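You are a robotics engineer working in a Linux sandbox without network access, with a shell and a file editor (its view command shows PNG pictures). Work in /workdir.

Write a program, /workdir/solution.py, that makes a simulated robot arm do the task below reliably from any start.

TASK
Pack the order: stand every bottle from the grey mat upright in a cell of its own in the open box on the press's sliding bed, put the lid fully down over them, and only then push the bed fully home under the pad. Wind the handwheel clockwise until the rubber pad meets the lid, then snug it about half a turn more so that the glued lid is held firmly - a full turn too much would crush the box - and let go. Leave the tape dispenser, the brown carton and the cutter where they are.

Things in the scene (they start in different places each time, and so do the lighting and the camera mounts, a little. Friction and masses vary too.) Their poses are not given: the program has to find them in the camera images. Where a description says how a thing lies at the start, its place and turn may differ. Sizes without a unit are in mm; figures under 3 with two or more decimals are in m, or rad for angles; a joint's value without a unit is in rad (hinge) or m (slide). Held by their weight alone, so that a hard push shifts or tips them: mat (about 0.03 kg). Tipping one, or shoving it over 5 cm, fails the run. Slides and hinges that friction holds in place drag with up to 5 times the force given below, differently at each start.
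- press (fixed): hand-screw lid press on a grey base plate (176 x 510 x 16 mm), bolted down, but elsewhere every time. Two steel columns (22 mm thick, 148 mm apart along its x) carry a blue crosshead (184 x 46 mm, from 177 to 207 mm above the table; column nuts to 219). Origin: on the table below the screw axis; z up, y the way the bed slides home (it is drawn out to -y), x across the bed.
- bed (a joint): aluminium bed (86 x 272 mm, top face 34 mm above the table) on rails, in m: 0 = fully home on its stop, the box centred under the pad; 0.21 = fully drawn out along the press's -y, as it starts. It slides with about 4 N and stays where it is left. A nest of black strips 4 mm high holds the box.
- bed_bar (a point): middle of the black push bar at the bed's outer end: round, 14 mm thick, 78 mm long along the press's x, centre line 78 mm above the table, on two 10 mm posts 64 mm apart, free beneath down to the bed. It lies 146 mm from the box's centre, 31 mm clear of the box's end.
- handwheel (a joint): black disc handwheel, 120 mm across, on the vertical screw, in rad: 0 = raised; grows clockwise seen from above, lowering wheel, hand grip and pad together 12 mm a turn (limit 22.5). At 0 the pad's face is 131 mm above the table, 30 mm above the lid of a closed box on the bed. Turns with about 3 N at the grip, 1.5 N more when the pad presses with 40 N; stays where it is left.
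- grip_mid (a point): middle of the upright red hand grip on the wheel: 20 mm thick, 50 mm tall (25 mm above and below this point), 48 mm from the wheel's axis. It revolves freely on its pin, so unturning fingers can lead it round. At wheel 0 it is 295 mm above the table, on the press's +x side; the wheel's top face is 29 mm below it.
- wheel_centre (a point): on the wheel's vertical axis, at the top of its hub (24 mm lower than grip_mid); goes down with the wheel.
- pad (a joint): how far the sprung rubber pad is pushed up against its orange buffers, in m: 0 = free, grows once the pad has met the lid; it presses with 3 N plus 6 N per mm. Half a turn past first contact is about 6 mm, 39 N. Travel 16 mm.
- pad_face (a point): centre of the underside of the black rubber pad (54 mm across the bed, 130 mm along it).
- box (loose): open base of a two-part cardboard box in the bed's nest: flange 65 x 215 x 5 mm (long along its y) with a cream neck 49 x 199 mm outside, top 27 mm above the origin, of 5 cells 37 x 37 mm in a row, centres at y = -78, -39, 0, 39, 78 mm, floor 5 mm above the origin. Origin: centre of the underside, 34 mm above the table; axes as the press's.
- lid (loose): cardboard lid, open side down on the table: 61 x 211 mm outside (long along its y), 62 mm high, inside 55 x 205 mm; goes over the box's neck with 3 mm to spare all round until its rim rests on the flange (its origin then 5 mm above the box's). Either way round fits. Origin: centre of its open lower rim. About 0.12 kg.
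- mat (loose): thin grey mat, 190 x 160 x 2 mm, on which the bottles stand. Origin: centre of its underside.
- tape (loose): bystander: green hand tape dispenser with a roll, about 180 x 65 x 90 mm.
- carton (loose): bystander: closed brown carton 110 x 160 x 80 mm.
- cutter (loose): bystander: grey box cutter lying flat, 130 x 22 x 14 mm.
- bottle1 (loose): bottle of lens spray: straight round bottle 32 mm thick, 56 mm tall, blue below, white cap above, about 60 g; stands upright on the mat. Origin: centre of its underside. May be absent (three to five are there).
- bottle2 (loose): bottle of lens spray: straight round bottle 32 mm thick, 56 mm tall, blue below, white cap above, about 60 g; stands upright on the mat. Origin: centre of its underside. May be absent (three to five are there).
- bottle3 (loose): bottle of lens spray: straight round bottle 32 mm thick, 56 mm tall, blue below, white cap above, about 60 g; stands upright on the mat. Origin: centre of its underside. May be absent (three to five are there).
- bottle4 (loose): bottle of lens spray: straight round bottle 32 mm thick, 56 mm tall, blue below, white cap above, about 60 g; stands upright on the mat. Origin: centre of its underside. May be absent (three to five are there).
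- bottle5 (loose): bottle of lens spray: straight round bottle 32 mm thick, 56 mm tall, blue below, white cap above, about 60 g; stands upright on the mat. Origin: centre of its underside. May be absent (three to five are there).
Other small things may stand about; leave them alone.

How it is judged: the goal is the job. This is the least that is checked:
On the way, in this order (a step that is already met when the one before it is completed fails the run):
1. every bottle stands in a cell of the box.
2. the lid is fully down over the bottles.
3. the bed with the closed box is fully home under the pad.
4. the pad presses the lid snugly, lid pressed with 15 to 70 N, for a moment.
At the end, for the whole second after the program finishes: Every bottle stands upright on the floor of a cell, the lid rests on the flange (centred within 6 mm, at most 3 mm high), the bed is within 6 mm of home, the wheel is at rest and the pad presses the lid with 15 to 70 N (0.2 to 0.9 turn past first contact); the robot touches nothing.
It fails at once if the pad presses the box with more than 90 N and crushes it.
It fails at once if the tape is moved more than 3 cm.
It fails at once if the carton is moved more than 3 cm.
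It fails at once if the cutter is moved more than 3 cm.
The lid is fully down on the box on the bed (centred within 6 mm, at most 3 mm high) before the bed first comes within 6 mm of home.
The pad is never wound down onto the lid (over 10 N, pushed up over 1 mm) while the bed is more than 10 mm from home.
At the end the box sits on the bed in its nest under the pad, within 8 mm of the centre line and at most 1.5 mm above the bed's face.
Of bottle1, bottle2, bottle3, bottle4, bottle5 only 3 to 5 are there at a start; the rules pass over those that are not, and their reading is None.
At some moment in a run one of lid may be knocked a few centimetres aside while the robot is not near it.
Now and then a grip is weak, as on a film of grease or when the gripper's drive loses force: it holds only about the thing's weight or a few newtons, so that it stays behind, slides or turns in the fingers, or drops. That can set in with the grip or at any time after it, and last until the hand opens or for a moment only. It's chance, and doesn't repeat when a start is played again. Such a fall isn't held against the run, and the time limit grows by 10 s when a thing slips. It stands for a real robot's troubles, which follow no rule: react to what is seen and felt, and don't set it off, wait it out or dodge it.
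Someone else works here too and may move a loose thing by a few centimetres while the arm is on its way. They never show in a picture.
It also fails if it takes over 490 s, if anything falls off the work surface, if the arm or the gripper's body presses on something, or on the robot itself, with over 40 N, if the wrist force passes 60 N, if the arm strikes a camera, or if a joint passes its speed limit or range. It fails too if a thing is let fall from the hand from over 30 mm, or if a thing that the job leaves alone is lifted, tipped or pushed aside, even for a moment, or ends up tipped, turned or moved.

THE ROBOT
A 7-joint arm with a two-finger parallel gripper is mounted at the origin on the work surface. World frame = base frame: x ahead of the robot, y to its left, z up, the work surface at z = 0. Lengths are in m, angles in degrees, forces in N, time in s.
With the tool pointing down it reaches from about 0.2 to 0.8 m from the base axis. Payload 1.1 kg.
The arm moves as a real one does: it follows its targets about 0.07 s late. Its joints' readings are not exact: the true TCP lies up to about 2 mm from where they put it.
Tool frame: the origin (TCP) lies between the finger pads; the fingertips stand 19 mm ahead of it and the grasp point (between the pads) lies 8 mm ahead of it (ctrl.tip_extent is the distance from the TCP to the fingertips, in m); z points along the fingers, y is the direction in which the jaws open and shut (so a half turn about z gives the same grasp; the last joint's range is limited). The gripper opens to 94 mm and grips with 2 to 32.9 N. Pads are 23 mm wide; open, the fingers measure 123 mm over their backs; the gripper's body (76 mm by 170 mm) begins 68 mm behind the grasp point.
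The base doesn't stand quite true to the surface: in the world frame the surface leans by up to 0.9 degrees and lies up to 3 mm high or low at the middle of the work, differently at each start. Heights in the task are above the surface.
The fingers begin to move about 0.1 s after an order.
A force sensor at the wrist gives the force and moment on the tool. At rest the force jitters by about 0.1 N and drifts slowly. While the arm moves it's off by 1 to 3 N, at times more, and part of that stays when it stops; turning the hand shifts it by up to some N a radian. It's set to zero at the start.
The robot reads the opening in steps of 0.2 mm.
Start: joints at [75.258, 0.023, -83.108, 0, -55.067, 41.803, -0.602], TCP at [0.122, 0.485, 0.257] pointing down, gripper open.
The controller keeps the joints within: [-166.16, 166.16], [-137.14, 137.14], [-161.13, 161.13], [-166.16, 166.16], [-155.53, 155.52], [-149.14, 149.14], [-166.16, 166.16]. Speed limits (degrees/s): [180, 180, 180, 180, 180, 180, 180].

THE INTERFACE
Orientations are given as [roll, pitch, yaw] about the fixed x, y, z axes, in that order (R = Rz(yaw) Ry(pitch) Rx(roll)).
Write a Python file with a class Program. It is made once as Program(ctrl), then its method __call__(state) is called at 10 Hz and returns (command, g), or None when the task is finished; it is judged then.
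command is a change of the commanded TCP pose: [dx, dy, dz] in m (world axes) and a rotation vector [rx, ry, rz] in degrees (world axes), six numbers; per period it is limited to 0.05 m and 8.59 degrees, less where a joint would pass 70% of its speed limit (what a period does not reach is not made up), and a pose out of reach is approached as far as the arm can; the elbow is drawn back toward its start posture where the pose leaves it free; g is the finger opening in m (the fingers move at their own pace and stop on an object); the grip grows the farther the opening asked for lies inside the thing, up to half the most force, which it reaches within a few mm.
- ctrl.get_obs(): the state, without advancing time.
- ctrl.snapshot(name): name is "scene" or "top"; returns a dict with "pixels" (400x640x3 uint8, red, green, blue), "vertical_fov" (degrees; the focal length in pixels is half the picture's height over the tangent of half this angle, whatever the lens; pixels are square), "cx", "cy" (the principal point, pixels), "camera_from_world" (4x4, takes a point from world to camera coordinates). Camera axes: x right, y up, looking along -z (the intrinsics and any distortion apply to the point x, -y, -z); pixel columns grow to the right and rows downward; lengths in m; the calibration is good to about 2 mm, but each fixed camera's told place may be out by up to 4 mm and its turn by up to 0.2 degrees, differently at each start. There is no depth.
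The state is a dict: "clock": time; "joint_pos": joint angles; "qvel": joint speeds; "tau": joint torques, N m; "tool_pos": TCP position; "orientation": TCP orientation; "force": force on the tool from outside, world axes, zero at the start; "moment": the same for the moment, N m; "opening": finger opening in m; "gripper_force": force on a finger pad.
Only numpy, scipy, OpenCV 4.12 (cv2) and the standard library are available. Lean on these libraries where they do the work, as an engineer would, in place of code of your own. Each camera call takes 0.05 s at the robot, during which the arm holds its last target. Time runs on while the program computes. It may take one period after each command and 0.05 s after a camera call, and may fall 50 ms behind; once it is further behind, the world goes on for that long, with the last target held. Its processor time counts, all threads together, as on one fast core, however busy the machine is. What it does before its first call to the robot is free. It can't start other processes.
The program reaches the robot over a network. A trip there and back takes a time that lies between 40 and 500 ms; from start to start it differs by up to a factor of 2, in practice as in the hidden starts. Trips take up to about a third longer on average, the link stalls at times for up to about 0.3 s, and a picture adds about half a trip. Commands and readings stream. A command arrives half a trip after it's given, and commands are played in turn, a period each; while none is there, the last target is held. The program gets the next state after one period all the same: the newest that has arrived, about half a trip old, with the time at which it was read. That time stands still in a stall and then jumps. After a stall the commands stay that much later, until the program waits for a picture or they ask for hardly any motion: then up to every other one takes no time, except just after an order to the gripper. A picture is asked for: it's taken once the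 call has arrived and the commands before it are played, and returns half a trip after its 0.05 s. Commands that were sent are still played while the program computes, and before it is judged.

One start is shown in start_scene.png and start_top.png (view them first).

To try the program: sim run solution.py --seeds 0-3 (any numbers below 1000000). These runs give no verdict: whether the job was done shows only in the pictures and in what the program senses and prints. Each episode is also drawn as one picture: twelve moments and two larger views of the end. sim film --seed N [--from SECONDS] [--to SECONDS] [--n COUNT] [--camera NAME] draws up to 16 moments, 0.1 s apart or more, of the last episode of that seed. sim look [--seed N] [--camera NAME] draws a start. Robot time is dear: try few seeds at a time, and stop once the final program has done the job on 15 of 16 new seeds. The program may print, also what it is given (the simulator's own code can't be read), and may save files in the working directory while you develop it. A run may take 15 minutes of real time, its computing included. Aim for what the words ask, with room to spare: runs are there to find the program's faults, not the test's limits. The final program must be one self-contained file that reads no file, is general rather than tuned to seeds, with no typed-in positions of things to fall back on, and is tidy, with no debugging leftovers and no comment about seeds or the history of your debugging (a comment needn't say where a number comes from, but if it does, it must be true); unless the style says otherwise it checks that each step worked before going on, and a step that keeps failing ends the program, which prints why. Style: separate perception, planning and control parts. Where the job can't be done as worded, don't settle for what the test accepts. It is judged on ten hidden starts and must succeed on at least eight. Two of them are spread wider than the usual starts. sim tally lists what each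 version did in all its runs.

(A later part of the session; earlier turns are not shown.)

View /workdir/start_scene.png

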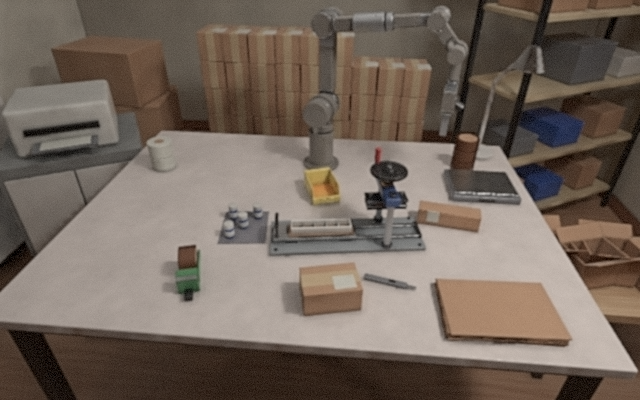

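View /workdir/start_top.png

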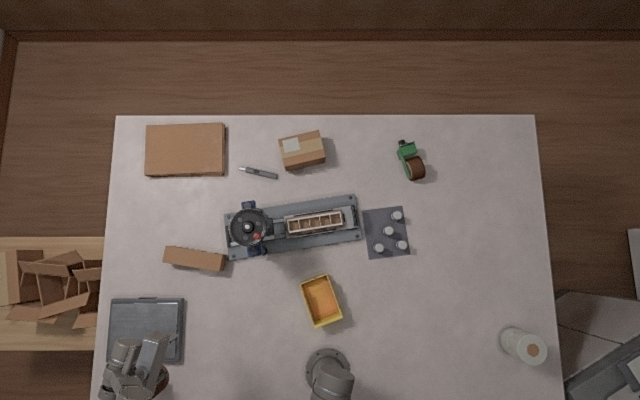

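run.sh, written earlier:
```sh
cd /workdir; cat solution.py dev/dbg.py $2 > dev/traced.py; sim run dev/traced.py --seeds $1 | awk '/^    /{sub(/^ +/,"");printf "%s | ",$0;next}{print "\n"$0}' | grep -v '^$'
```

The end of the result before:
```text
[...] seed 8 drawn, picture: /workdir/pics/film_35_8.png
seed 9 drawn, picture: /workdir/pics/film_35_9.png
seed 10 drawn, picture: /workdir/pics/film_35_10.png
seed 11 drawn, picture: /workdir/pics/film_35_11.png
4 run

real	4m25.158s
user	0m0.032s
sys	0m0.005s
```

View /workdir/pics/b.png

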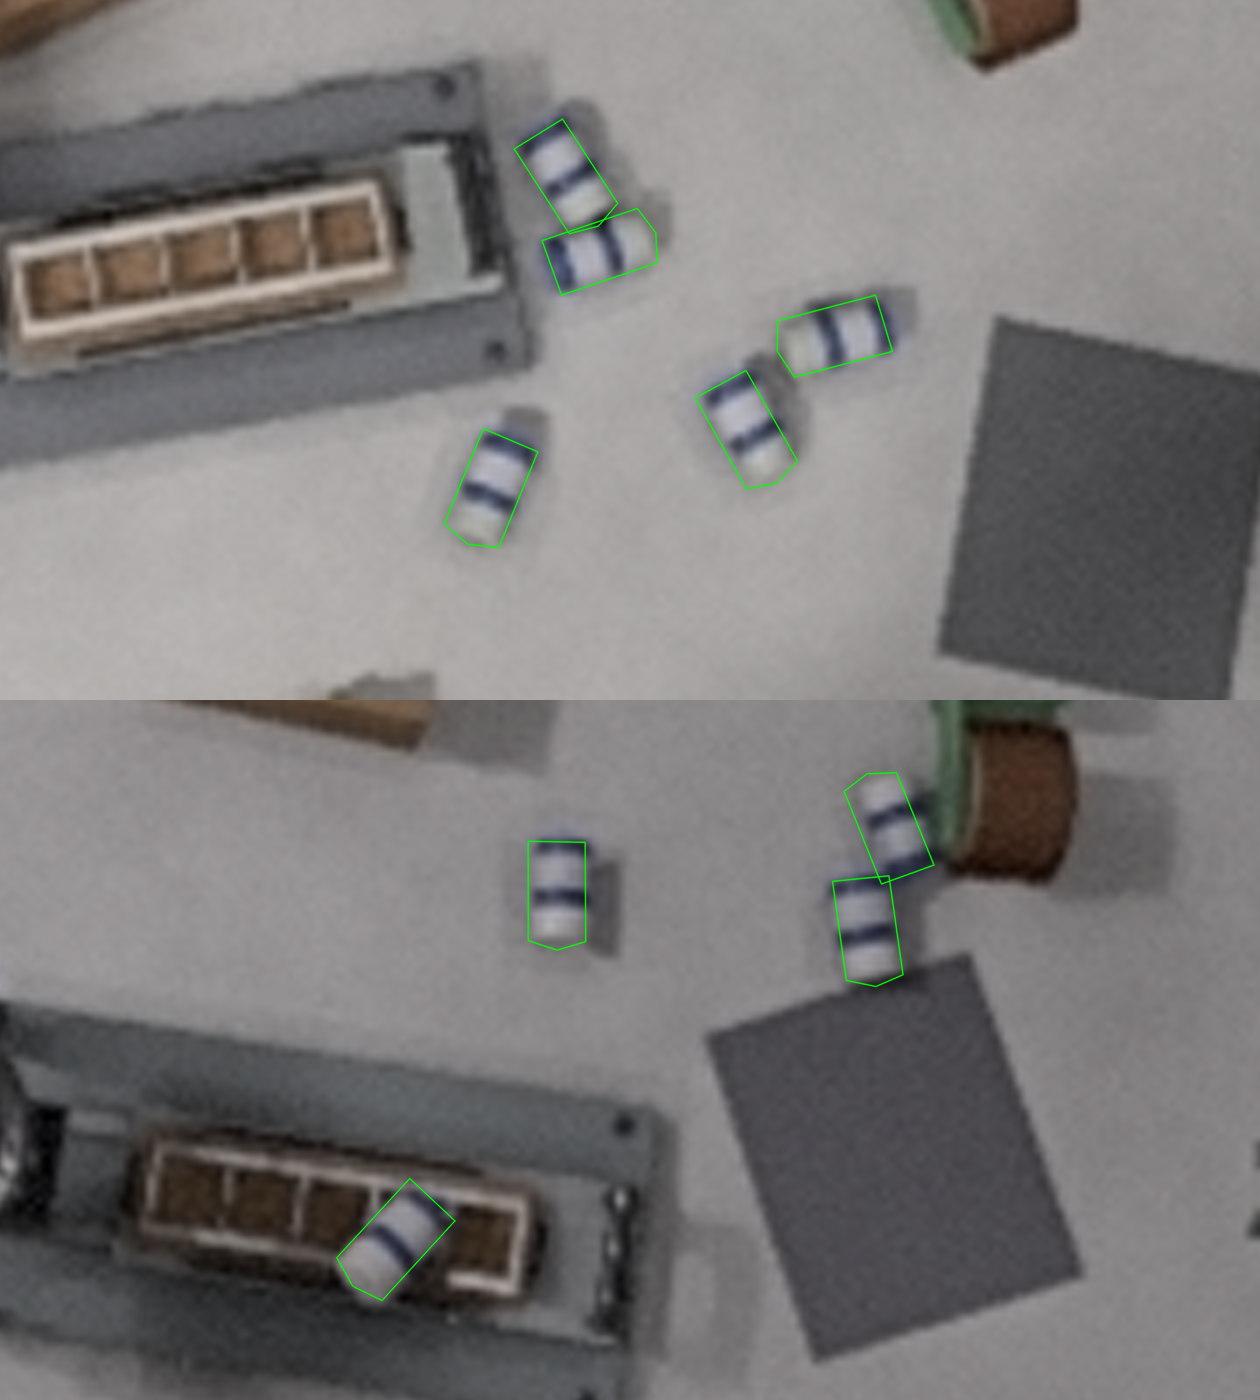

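```bash
cd /workdir; cat > dev/t6.py <<'E'
import pickle,sys,cv2,numpy as np
L,P,G=pickle.load(open(f'data/{sys.argv[1]}.pkl','rb'))
I=[i for i,p in enumerate(P) if p[1]=='top' and i>3 and P[i-1][1]=='scene'][int(sys.argv[2]):int(sys.argv[3])]
o=[np.hstack([P[i][2]['pixels'][160:270,220:450],P[i-1][2]['pixels'][165:275,170:400]]) for i in I]
cv2.imwrite('pics/a.png',cv2.resize(np.vstack(o)[...,::-1],None,fx=4,fy=4,interpolation=cv2.INTER_CUBIC))
E
python3 dev/t6.py r9134 1 4
cat > dev/t7.py <<'E'
import pickle,sys
sys.path.insert(0,'.')
from solution import *
o=[]
for i in range(20):
    d=pickle.load(open(f'data/s{i}.pkl','rb'));sh=d['top'][0];F=find_press(View(sh,WORLD));v=View(sh,F);lid=find_lid(v);l2=find_lid(View(d['top'][1],F))
    print(i,(lid*1e3).round(1),((l2-lid)*1e3).round(1))
    im=np.ascontiguousarray((v.sample(v.rgb,placed(lid,grid(np.arange(-.06,.06,.0006),np.arange(-.14,.14,.0006),.062)))*1.3).clip(0,255).astype(np.uint8)[...,::-1])
    for y in(58,409):im[40:160:4,y]=(0,255,0)
    for x in(49,151):im[x,50:420:4]=(0,255,0)
    o.append(im)
cv2.imwrite('pics/b.png',np.vstack([np.hstack(o[k:k+4]) for k in range(0,20,4)]))
E
python3 dev/t7.py >/dev/null
```

View /workdir/pics/a.png

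View /workdir/pics/b.png

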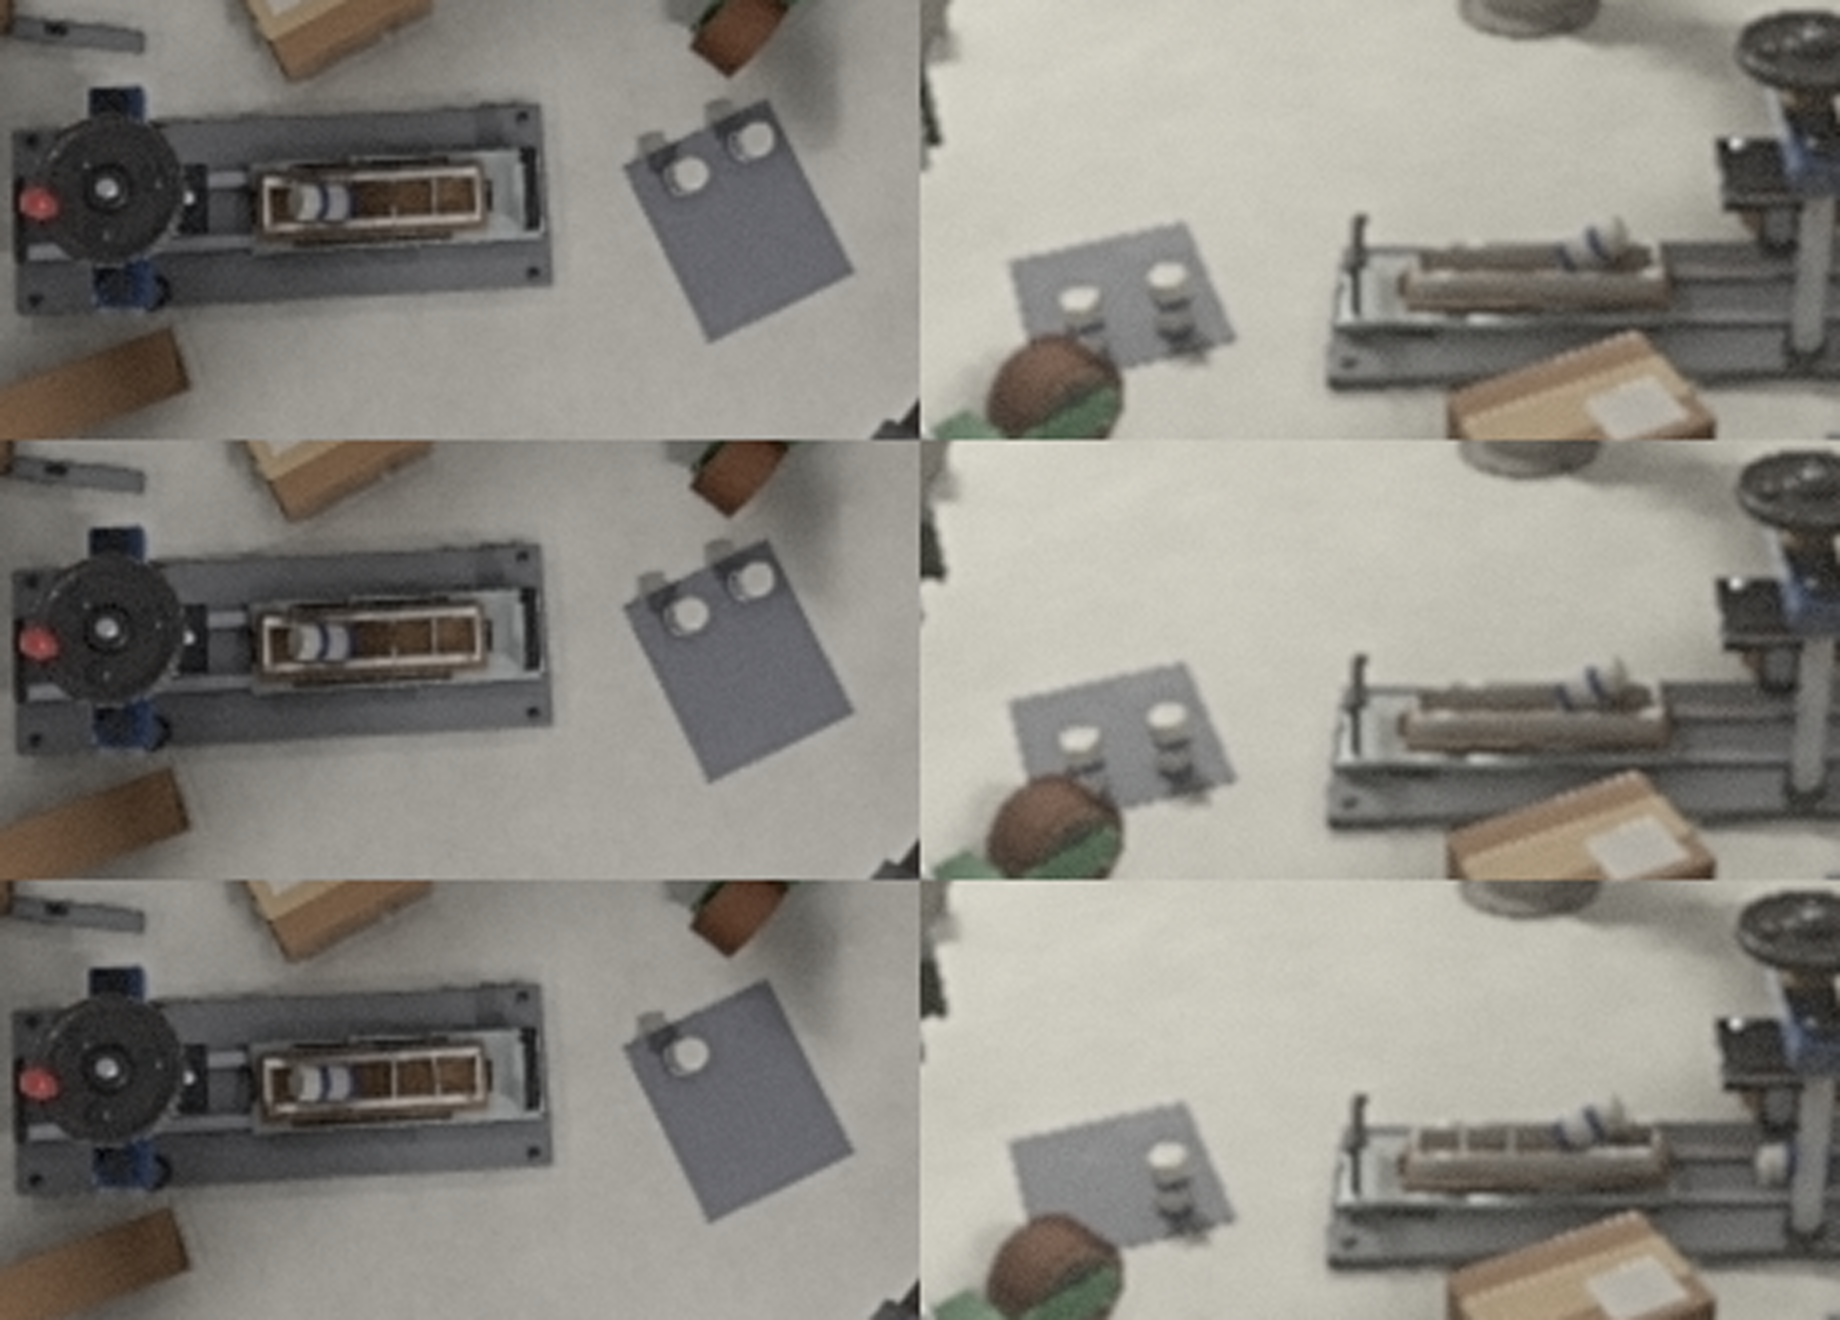

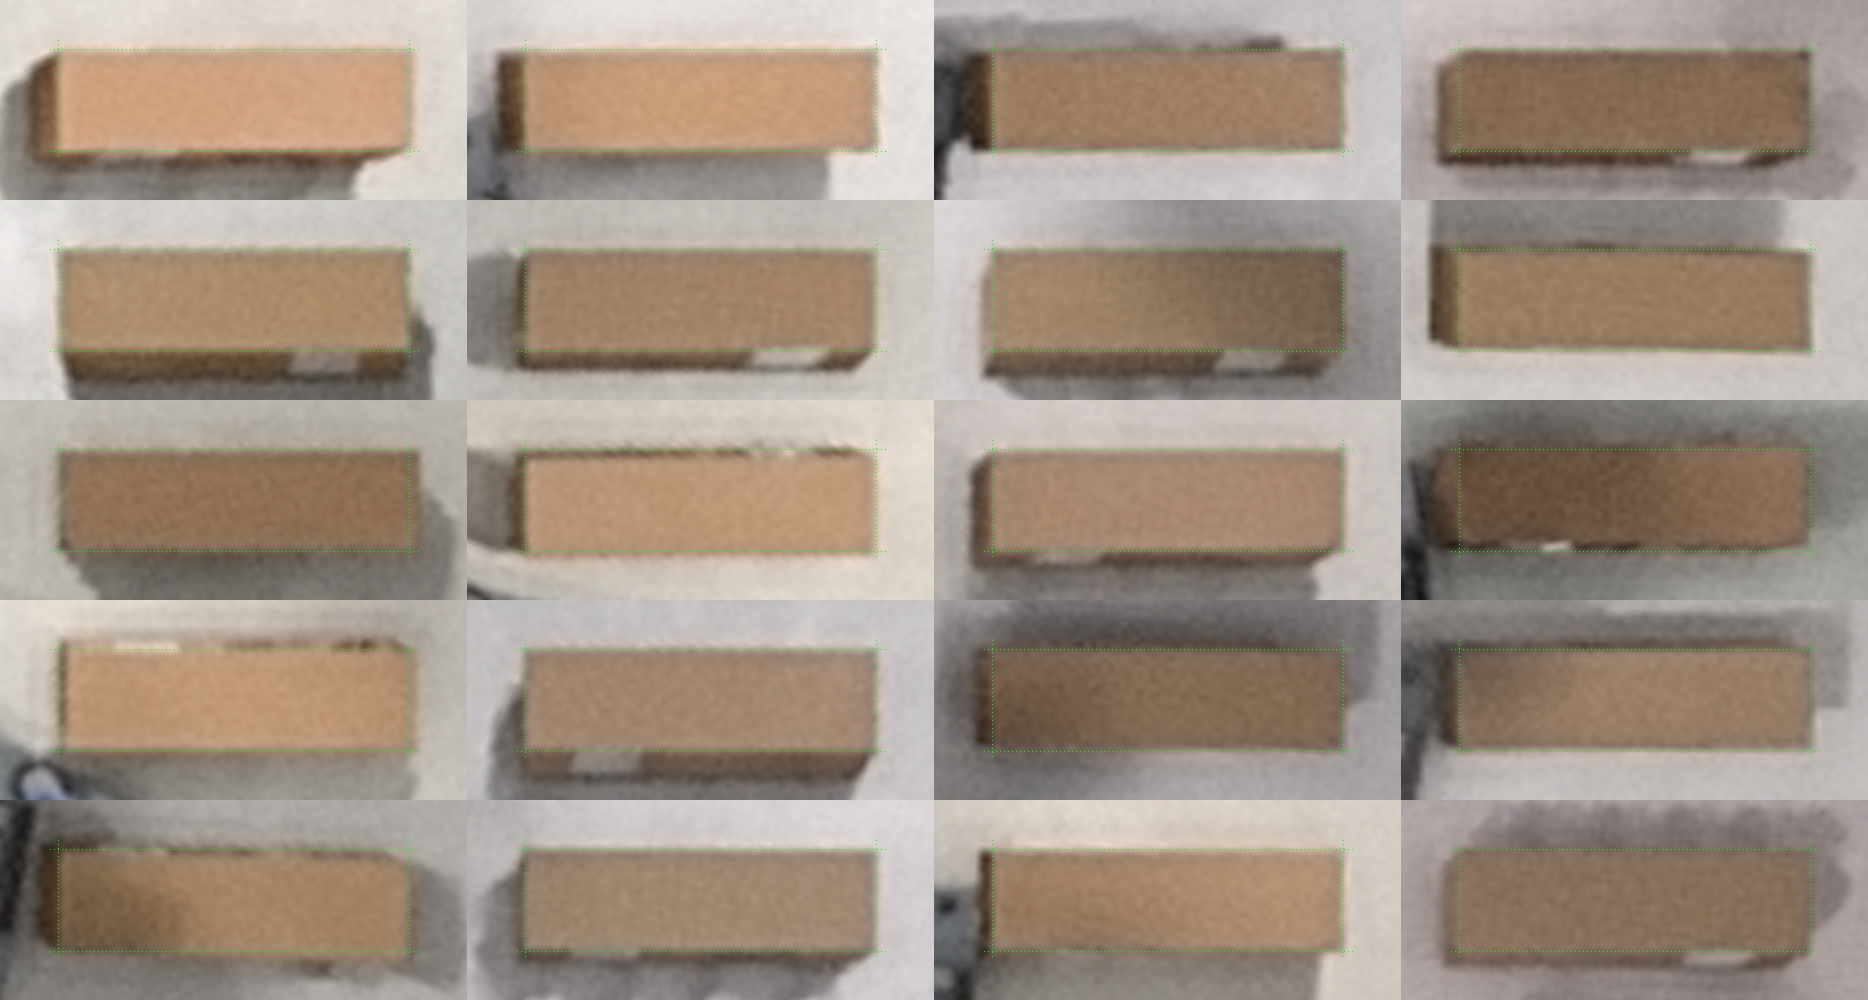

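```bash
cd /workdir; python3 dev/lg.py r56073 266 275 3; cp data/r9134.pkl data/dropC.pkl; PYTHONPATH=dev python3 - <<'E'
from ed import *
rep('"""(centre, heading of the cap) of each','"""(centre, direction of the cap) of each')
rep("* axis, np.arctan2(axis[1], axis[0])))","* axis, axis))")
rep("def refine_bands",'''def find_leaning_bottles(view):
    """As find_lying_bottles, for one that leans on the box's walls with its foot in a cell."""
    labels = grid(np.arange(-0.012, 0.013, 0.002), BOX_Y + np.arange(-0.09, 0.09, 0.002), NECK_TOP + 0.008)
    labels = labels.reshape(-1, 3)
    axes = np.vstack([np.cos(rise) * circle(24) + np.sin(rise) * Z for rise in np.radians([25, 35, 45])])
    scores = np.array([band_contrast(view, labels - BOTTLE_BANDS[1] * axis, axis) for axis in axes])
    k, i = np.unravel_index(scores.argmax(), scores.shape)
    centre = labels[i] + (BOTTLE_HEIGHT / 2 - BOTTLE_BANDS[1]) * axes[k]
    return [(centre, axes[k])] if scores[k, i] > 0.15 else []


def refine_bands''')
rep("def rescue(self, centre, heading, mat","def rescue(self, centre, axis, mat")
rep("swings a quarter turn about the jaw axis","swings it upright about the jaw axis")
rep('''        tcp = centre + 0.0095 * Z
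''','''        heading, fall = np.arctan2(axis[1], axis[0]), np.arccos(axis[2])
''')
rep("sign * (lean - np.pi / 2)","sign * (lean - fall)")
rep("Pose(tcp + capward * turn(heading)[:, 0], yaw","Pose(centre + capward * axis + (height - BOTTLE_RADIUS) * Z, yaw")
rep("rise = BOTTLE_HEIGHT / 2 + capward if pitch else height","rise = BOTTLE_HEIGHT / 2 + (pick.pos - centre) @ axis if pitch else height")
rep("    return fit(view.rgb, 0.002, [fit(np.dstack([view.rgb, 200 * view.warmth]), 0.004, starts)])",
"    return fit(60, 0.002, [fit(200, 0.004, starts)])")
rep('''    def fit(image, width, starts):
        image = cv2.GaussianBlur(image,''','''    def fit(warmth_weight, width, starts):
        image = cv2.GaussianBlur(np.dstack([view.rgb, warmth_weight * view.warmth]),''')
save()
E
cat > dev/t8.py <<'E'
import pickle,sys,glob,time
sys.path.insert(0,'.')
import solution as S
from solution import *
np.set_printoptions(precision=3,suppress=True,linewidth=200)
bc=S.band_contrast;M=[]
def w(*a):
    r=bc(*a);M.append(r.max());return r
S.band_contrast=w
for f in sys.argv[1:]:
    L,P,G=pickle.load(open(f,'rb'));F=Frame(*G['frame']);r=[]
    for i,p in enumerate(P):
        if p[1]=='top' and i>3 and P[i-1][1]=='scene' and len(r)<7:
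            M.clear();x=find_leaning_bottles(View(p[2],F,G['shift']['top']));r.append('%.2f'%max(M))
            if x:print('   ',x)
    print(f,r)
E
python3 dev/t8.py data/drop?.pkl data/r[1-6]*.pkl
```

```text
266.1 [ -3.4  47.9 285.1] [-26.5  41.6 285.4] [ -4.6   0.2 -21.1] [ 0.6  6.5 -0.1] 8 19.6 16.5
266.4 [  8.1  47.3 284.7] [-15.3  46.6 284.9] [ -5.    2.3 -22.5] [ 3.2  6.9 -0.2] 8 19.6 16.5
266.6 [ 19.1  44.  284.2] [ -5.9  48.7 284.6] [ -4.   -6.1 -22.5] [-11.9   2.6   0.1] 8 19.6 16.5
266.9 [ 29.   38.2 283.8] [  4.3  48.7 284.1] [ -5.7 -10.9 -20.8] [-19.7   4.3   0.3] 8 19.6 16.5
267.3 [ 37.3  30.2 283.3] [ 15.7  45.8 283.7] [ -8.6  -8.4 -21.2] [-16.5   8.1   0.1] 8 19.6 16.5
267.6 [ 43.4  20.5 282.8] [ 24.9  41.  283.2] [-10.5  -6.4 -20.1] [-12.6  10.6  -0. ] 8 19.6 16.6
267.8 [ 47.    9.6 282.4] [ 32.2  35.  282.8] [-10.4  -4.2 -20.7] [-8.5 12.2 -0. ] 8 19.6 16.6
268.2 [ 48.   -1.9 281.9] [ 39.2  26.1 282.4] [-10.4  -1.5 -20.4] [-3.  12.3 -0.3] 8 19.6 16.5
268.5 [ 46.1 -13.2 281.5] [ 43.8  16.2 282. ] [ -8.2   1.  -21.8] [ 1.3 11.  -0.3] 8 19.6 16.5
268.8 [ 41.7 -23.8 281. ] [ 46.    6.5 281.6] [ -7.4   3.3 -25.8] [ 4.4  9.7 -0.2] 8 19.6 16.5
269.1 [ 34.8 -33.  280.6] [ 46.3  -3.3 281.2] [-10.7   4.2 -17.4] [ 5.8 16.6 -0.2] 8 19.6 16.5
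269.4 [ 26.  -40.4 280.1] [ 44.1 -13.8 280.8] [ -6.3   5.3 -18.5] [ 8.1 11.  -0.2] 8 19.6 16.4
269.6 [ 15.6 -45.4 279.6] [ 41.1 -20.9 280.5] [ -2.6   4.9 -20.3] [ 7.3  5.4 -0.3] 8 19.6 16.5
270.0 [  4.4 -47.8 279.2] [ 29.8 -35.7 279.8] [ -0.6   4.  -22.6] [ 8.  -0.6 -0.3] 8 19.6 16.4
270.3 [ -7.1 -47.5 278.7] [ 18.  -43.3 279.3] [  0.3   5.1 -24. ] [ 9.1 -2.5 -0.2] 8 19.6 16.5
270.6 [-18.2 -44.4 278.3] [  7.8 -46.6 278.9] [  1.6   4.4 -24.5] [ 7.  -4.8 -0.3] 8 19.6 16.4
270.8 [-28.2 -38.8 277.8] [ -2.8 -47.8 278.5] [  3.2  10.7 -25.5] [18.5 -5.2 -0.4] 8 19.6 16.4
271.1 [-36.6 -31.  277.3] [ -9.9 -47.5 278.2] [  5.9  18.  -27.3] [33.6 -7.7 -0.4] 8 19.6 16.5
271.5 [-43.  -21.4 276.9] [-22.  -43.5 277.7] [  8.2  11.3 -27.3] [ 19.9 -12.   -0.4] 8 19.6 16.5
271.8 [-46.8 -10.6 276.4] [-31.5 -37.5 277.3] [  7.7   5.2 -27.4] [ 10.6 -13.2  -0.3] 8 19.6 16.5
272.0 [-48.    0.8 276. ] [-37.3 -31.9 277. ] [  6.7   2.2 -27.7] [  5.  -12.4  -0.2] 8 19.6 16.5
272.3 [-47.3   8.  275.7] [-43.3 -23.5 276.6] [  3.5  -2.5 -25.8] [-1.8 -8.4 -0.2] 8 19.6 16.5
272.7 [-45.6  15.  275.4] [-48.5  -9.3 276. ] [ -1.1  -4.2 -27.4] [-6.  -2.6 -0.1] 8 19.6 16.5
273.0 [-42.9  21.6 275.1] [-49.7  -0.3 275.7] [  5.8  -3.7 -28.2] [ -4.6 -13.7   0. ] 8 19.6 16.4
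273.2 [-39.1  27.8 274.8] [-49.4   5.4 275.4] [  1.2  -4.5 -25.9] [-6.7 -5.4 -0.1] 8 19.6 16.5
273.6 [-34.5  33.3 274.5] [-48.   12.7 275.1] [ -1.2  -4.3 -25.1] [-6.7 -3.2 -0.1] 8 19.6 16.5
273.9 [-29.2  38.1 274.2] [-45.   20.7 274.8] [ -6.6  -2.6 -23.5] [-3.5  6.  -0. ] 8 19.6 16.5
274.2 [-23.2  42.  274. ] [-41.   27.6 274.4] [ -8.   -0.9 -23.4] [-1.3  7.9 -0.1] 8 19.6 16.6
274.5 [-16.6  45.  273.7] [-36.1  33.6 274.1] [ -8.7   1.  -22.9] [ 1.6  9.6 -0.3] 8 19.6 16.6
274.8 [ -9.7  47.  273.4] [-30.6  38.6 273.8] [ -9.2   3.2 -22.8] [ 4.5 10.2 -0.4] 8 19.6 16.6
data/dropA.pkl ['0.00', '0.00', '0.00', '0.00', '0.00', '0.00', '0.00']
    [(array([-0.012, -0.239,  0.073]), array([-0.785,  0.453,  0.423]))]
    [(array([-0.012, -0.239,  0.073]), array([-0.785,  0.453,  0.423]))]
    [(array([-0.014, -0.241,  0.073]), array([-0.785,  0.453,  0.423]))]
    [(array([-0.014, -0.241,  0.073]), array([-0.785,  0.453,  0.423]))]
data/dropB.pkl ['0.00', '0.75', '0.74', '0.73', '0.72']
    [(array([-0.002, -0.162,  0.075]), array([0.   , 0.819, 0.574]))]
    [(array([-0.002, -0.162,  0.075]), array([0.   , 0.819, 0.574]))]
    [(array([-0.004, -0.162,  0.075]), array([0.   , 0.819, 0.574]))]
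    [(array([-0.002, -0.162,  0.075]), array([0.   , 0.819, 0.574]))]
    [(array([-0.004, -0.162,  0.075]), array([0.   , 0.819, 0.574]))]
    [(array([-0.004, -0.162,  0.075]), array([0.   , 0.819, 0.574]))]
data/dropC.pkl ['0.02', '0.29', '0.29', '0.31', '0.35', '0.36', '0.42']
data/r13592.pkl ['0.01', '0.01', '0.01', '0.01', '0.01', '0.01', '0.01']
    [(array([-0.012, -0.239,  0.073]), array([-0.785,  0.453,  0.423]))]
    [(array([-0.012, -0.239,  0.073]), array([-0.785,  0.453,  0.423]))]
    [(array([-0.014, -0.241,  0.073]), array([-0.785,  0.453,  0.423]))]
    [(array([-0.014, -0.241,  0.073]), array([-0.785,  0.453,  0.423]))]
data/r21549.pkl ['0.00', '0.75', '0.74', '0.73', '0.72']
data/r24310.pkl ['0.00', '0.00', '0.00', '0.00', '0.00', '0.00']
data/r36929.pkl ['0.00', '0.00', '0.00', '0.00', '0.00', '0.00']
data/r42380.pkl ['0.02', '0.02', '0.02', '0.02', '0.02', '0.02', '0.02']
data/r43468.pkl ['0.00', '0.00', '0.00', '0.00', '0.00', '0.00', '0.00']
data/r46411.pkl ['0.00', '0.00', '0.00', '0.00', '0.00', '0.01']
data/r48381.pkl ['0.01', '0.01', '0.00', '0.01', '0.02', '0.01', '0.00']
data/r56073.pkl ['0.02', '0.03', '0.03', '0.02', '0.02', '0.02', '0.02']
data/r58893.pkl ['0.00', '0.00', '0.00', '0.00', '0.00', '0.00', '0.00']
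data/r61498.pkl ['0.01', '0.01', '0.01', '0.02', '0.01', '0.01', '0.01']
```

```bash
cd /workdir; PYTHONPATH=dev python3 - <<'E'
from ed import *
rep("np.radians([25, 35, 45])","np.radians([10, 25, 35, 45])")
rep("for one that leans on the box's walls with its foot in a cell","for one that lies on the box's walls or leans out of a cell")
cut("    def pack_bottles(self)","    def pack_bottle(self",'''    def pack_bottles(self):
        total = max(len(find_bottles(self.first, self.mat)), 3)
        last = np.zeros(3)
        for _ in range(total + 9):
            standing, fallen, filled, side = yield from self.count_bottles(total)
            if not standing and not fallen:
                return
            bottles = standing + as_posts(fallen) + [np.array([0, y, BOX_FLOOR]) for y in CELL_Y[filled]]
            rescue = first_of(self.planner.rescue(centre, axis, self.mat, away_from([centre], bottles))
                              for centre, axis in fallen)
            standing.sort(key=lambda foot: np.linalg.norm(foot - self.arm.pose.pos))
            pick = first_of(self.planner.bottle_pick(foot, away_from([foot], bottles)) for foot in standing)
            cells = away_from(as_posts(fallen), [y * Y for y in CELL_Y[~filled]], 0.036)
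            if rescue:
                yield from self.rescue_bottle(rescue)
            elif pick and cells:
                is_new, last = np.linalg.norm(pick.pos - last) > 0.004, pick.pos
                yield from self.pack_bottle(pick, cells[0][1], side if is_new else None)
        raise Failure(f"only {filled.sum()} of {total} bottles could be grasped and packed")

    def count_bottles(self, total):
        """Accounts for every bottle; returns those standing, those fallen, the filled cells and a side view."""
        for aside in (0.0, 0.12, -0.12):
            yield from self.stand_back(aside)
            side, top = self.look("scene"), self.look("top")
            fallen = find_leaning_bottles(top)
            fallen += [b for b in find_lying_bottles(top) if away_from(as_posts(fallen), [b[0]])]
            posts = as_posts(fallen)
            filled = filled_cells(top) & [bool(away_from(posts, [y * Y])) for y in CELL_Y]
            standing = away_from(posts, find_bottles(top, self.mat))
            if len(standing) + len(fallen) + filled.sum() < total:
                standing += away_from(posts + standing, find_standing_strays(top, side))
            if len(standing) + len(fallen) + filled.sum() >= total:
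                return standing, fallen, filled, side
        raise Failure("a bottle is nowhere to be seen")

''')
cut("    def stand_back","    # ---- bottles",'''    def stand_back(self, aside=0.0):
        """Goes to where the top camera sees the mat, the press and the lid."""
        yield from self.travel(self.planner.lookout(self.first.eye, self.mat + aside * X, 0.14, ACROSS))

''')
cut("def away_from","def first_of",'''def away_from(places, points, distance=0.02):
    """The points that, seen from above, are not at one of the places."""
    return [p for p in points if all(np.linalg.norm((p - q)[:2]) > distance for q in places)]


def as_posts(fallen):
    """Fallen bottles as obstacles: each counts as two upright ones, sunk to the same top height."""
    sunk = (BOTTLE_RADIUS - BOTTLE_HEIGHT) * Z
    return [centre + along * axis + sunk for centre, axis in fallen for along in (-0.014, 0.014)]


''')
rep('''    def bottle_pick(self''','''    def crank_pose(self, pos):
        """Tool pose for working at the handwheel; far out, the wrist leans back to stay in reach."""
        lean = np.clip((np.linalg.norm(self.base[:2]) - 0.62) / 0.28, 0.0, 0.4)
        return Pose(pos, self.bearing(np.zeros(3)) + np.pi, lean)

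    def bottle_pick(self''')
cut("    def measure_wheel","class Program",'''    def measure_wheel(self, turns):
        """The wheel's angle: the part of a turn by sight, the whole turns from the grip's height."""
        arm = self.arm
        above = GRIP_TOP + TIP + 0.02
        aside = self.planner.crank_pose(np.array([0, min(-0.22, self.first.eye[1] - 0.08), above]))
        yield from arm.move(arm.pose.at_height(above))
        yield from arm.move(aside)
        angle = find_crank_angle(self.look("top"), turns)
        over = self.planner.crank_pose(grip_top(angle))
        reach = TIP * np.cos(over.pitch) + FINGER_HALF_WIDTH * np.sin(over.pitch)
        highest = grip_top(2 * np.pi * max(turns - 1, 0))[2]
        arm.opening = 0.0
        yield from arm.move(over.at_height(above))
        yield from arm.move(over.at_height(highest + reach + 0.006))
        yield from arm.settle()
        contact = yield from arm.feel(over.at_height(GRIP_TOP + reach - 0.048), 3.0)
        if contact is None:
            raise Failure("the hand grip is not felt where it was seen")
        yield from arm.move(over.at_height(contact[2] + 0.006))
        by_height = (GRIP_TOP + reach - contact[2]) / SCREW_LEAD
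        return by_height + wrap(angle - by_height)

    def crank(self, wheel, goal):
        """Grasps the grip from above, leads it round and lets go; returns the angle aimed at last."""
        arm = self.arm

        def holding(angle):
            return self.planner.crank_pose(grip_top(angle) - 0.013 * Z)

        yield from arm.fingers(0.05)
        yield from arm.move(holding(wheel), 0.05)
        rest = arm.steady_force()
        if (yield from arm.grasp(GRIP_WIDTH)):
            rate, give = 0.0, np.zeros(3)
            while wheel != goal and arm.holds_firmly(GRIP_WIDTH) and np.linalg.norm(arm.force() - rest) < 38:
                rate = min(rate + 0.1, 0.8 if wheel < WHEEL_CONTACT else 0.5)
                wheel = np.clip(goal, wheel - rate * PERIOD, wheel + rate * PERIOD)
                # The circle yields slowly to a lasting force, so the arm does not strain against the screw.
                give = np.clip(give + 1.5e-5 * PERIOD * (arm.force() - rest), -0.003, 0.003)
                yield arm.command(holding(wheel).shifted(give))
            if wheel == goal:
                yield from arm.wait()
        yield from arm.fingers(0.05)
        return wheel


''')
save()
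E
time bash dev/run.sh 8-8 dev/drop.py; time bash dev/run.sh 12-14 dev/drop.py
```

```text
seed 8: ran (392.38 s, 2.27 s of it while the program computed)
  peaks (forces smoothed over 0.04 s; joint_speed as a share of its limit): {'wrist_N': 19.42, 'joint_speed': 0.43}; upsets: ['lid knocked at 27.4 s', 'lid was moved 16 mm at 243.4 s']
  printed:
26 feel [ 0.2 15.7  0.8] F7 | 35 feel [ 0.2  0.5 12.3] F6 | 43 feel [ 0.2  0.8 13.3] F4 | 50 feel [ 0.1  0.9 13.1] F6 | 51 survey lag 1.06 shift [1.8 1.3 0. ] play [-0.6 -0.4 -0. ] tilt [0.4 0.1] org [550.  254.    0.5] F16 | DROP 24 | The load slipped from the fingers. | 68 carry False F4 | Picking up a fallen bottle. | 98 feel [-0.2 -0.3 22. ] F4 | Picking up a fallen bottle. | 135 feel [0.1 0.4 6.9] F4 | 166 feel [ 0.4 -0.2  3.8] F8 | 167 insert [0. 0. 0.] F11 | 196 feel [ 0.5 -0.6  4.1] F4 | 197 insert [0. 0. 0.] F12 | 229 feel [ 0.3 -0.9  4.7] F6 | 230 insert [0. 0. 0.] F17 | The lid has been moved. | DROP 18 | The load slipped from the fingers. | 264 carry False F4 | 306 feel [ 0.2 -0.1  7. ] F5 | 307 insert [0. 0. 0.] F5 | 317 feel [ 0.2 -0.1 43.1] F5 | 332 feel [ -0.7 -33.2   1. ] F14 | 332 push_bed None F17 | 347 feel [ 0.8 -0.5 39.4] F4 | 347 measure_wheel 4.43 F19 | 375 crank 18.85 F20 | 389 feel [ 0.5 -0.6 12. ] F4 | 389 measure_wheel 18.88 F6 | Done: the order is packed and pressed. | saved r9134 | 
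seed 8 drawn, picture: /workdir/pics/film_36_8.png
1 run
seed 12: ran (351.41 s, 3.6 s of it while the program computed)
  peaks (forces smoothed over 0.04 s; joint_speed as a share of its limit): {'wrist_N': 21.99, 'joint_speed': 0.42}; upsets: ['lid knocked at 11.3 s']
  printed:
21 feel [ 0.  11.7  0.7] F6 | 28 feel [ 0.2  0.5 14.1] F7 | 34 feel [ 0.2  0.4 13.1] F7 | 40 feel [ 0.3  0.2 11.9] F7 | 41 survey lag 0.71 shift [ 0.7 -3.2  0. ] play [-0.1 -0.8  0. ] tilt [-0.4  0.4] org [448.8 243.4  -0.6] F21 | DROP 16 | The load slipped from the fingers. | 55 carry False F2 | Picking up a fallen bottle. | Picking up a fallen bottle. | 143 feel [ 0.3 -0.3 26.1] F6 | 150 feel [0.1 0.2 4.4] F4 | 151 insert [0. 3. 0.] F19 | 174 feel [ 0.1 -0.5  2.4] F4 | 175 insert [0. 0. 0.] F10 | 198 feel [-0.2 -0.2  4.2] F6 | 199 insert [0. 0. 0.] F20 | 226 feel [-0.  -0.   4.2] F5 | 227 insert [0. 0. 0.] F20 | DROP 6 | The load slipped from the fingers. | 249 carry False F4 | 280 feel [-0.2  0.2  4.6] F3 | 281 insert [0. 0. 0.] F18 | 288 feel [-0.2  0.5 43.1] F5 | 301 feel [ -0.3 -32.7   0.5] F17 | 301 push_bed None F22 | 312 feel [ 0.1 -0.1 37.4] F5 | 312 measure_wheel 5.55 F10 | 337 crank 18.85 F22 | 348 feel [ 0.2 -0.3 11.9] F6 | 348 measure_wheel 18.95 F6 | Done: the order is packed and pressed. | saved r30582 | 
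seed 13: ran (292.87 s, 2.37 s of it while the program computed)
  peaks (forces smoothed over 0.04 s; joint_speed as a share of its limit): {'wrist_N': 16.25, 'joint_speed': 0.39}; upsets: ['lid knocked at 56.9 s', 'lid was moved 32 mm at 256.6 s']
  printed:
25 feel [ 0.1 13.2  0.7] F6 | 34 feel [ 0.2  0.4 11.2] F5 | 42 feel [ 0.2  0.6 12.5] F9 | 48 feel [ 0.1  0.6 13.5] F4 | 49 survey lag 0.92 shift [-1.4 -0.1  0. ] play [-0.3  0.6  0. ] tilt [ 0.6 -0.2] org [616.8 249.9   1.5] F16 | DROP 16 | The load slipped from the fingers. | 65 carry False F4 | Picking up a fallen bottle. | 101 feel [-0.  -0.3  8.3] F3 | 130 feel [ 0.3 -0.5  3.9] F6 | 132 insert [0. 0. 0.] F12 | 160 feel [-0.  -0.3  3.9] F3 | 161 insert [0. 0. 0.] F12 | 189 feel [ 0.2 -0.6  4. ] F7 | 190 insert [0. 0. 0.] F12 | 217 feel [0.2 0.2 3.9] F6 | 219 insert [0. 0. 0.] F12 | 246 feel [ 0.2 -0.3  4. ] F5 | 247 insert [0. 0. 0.] F12 | DROP 49 | Stopped: the lid is not in sight. | saved r51773 | 
seed 14: ran (297.46 s, 2.64 s of it while the program computed)
  peaks (forces smoothed over 0.04 s; joint_speed as a share of its limit): {'wrist_N': 17.09, 'joint_speed': 0.37}; upsets: ['lid knocked at 21.6 s']
  printed:
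26 feel [ 0.3 11.4  0.8] F6 | 34 feel [ 0.1  0.4 14.3] F6 | 41 feel [ 0.1  0.2 13.7] F5 | 48 feel [ 0.1 -0.1 12.6] F4 | 49 survey lag 0.92 shift [ 2.9 -3.1  0. ] play [ 0.1 -0.2  0. ] tilt [-0.3  0.3] org [621.8 174.2   0.1] F13 | DROP 4 | The load slipped from the fingers. | 63 carry False F2 | 88 feel [ 0.3 -0.6  4. ] F6 | 89 insert [0. 0. 0.] F15 | 121 feel [ 0.1 -0.4  4. ] F3 | 122 insert [0. 0. 0.] F12 | 148 feel [-0.2 -0.8  4.1] F4 | 149 insert [0. 0. 0.] F14 | 175 feel [ 0.1 -0.9  3.8] F6 | 176 insert [0. 0. 0.] F11 | 202 feel [-0.2 -0.8  3.8] F5 | 204 insert [0. 0. 0.] F12 | DROP 11 | The load slipped from the fingers. | 227 carry False F3 | 254 feel [ 0.6  0.5 60.3] F3 | 254 insert None F3 | 270 feel [-0.   0.6  8.2] F5 | The load slipped from the fingers. | 286 carry False F3 | Stopped: the lid is not in sight. | saved r22091 | 
seed 12 drawn, picture: /workdir/pics/film_39_12.png
seed 13 drawn, picture: /workdir/pics/film_39_13.png
seed 14 drawn, picture: /workdir/pics/film_39_14.png
3 run

real	4m58.805s
user	0m0.043s
sys	0m0.007s

real	3m59.137s
user	0m0.028s
sys	0m0.009s
```

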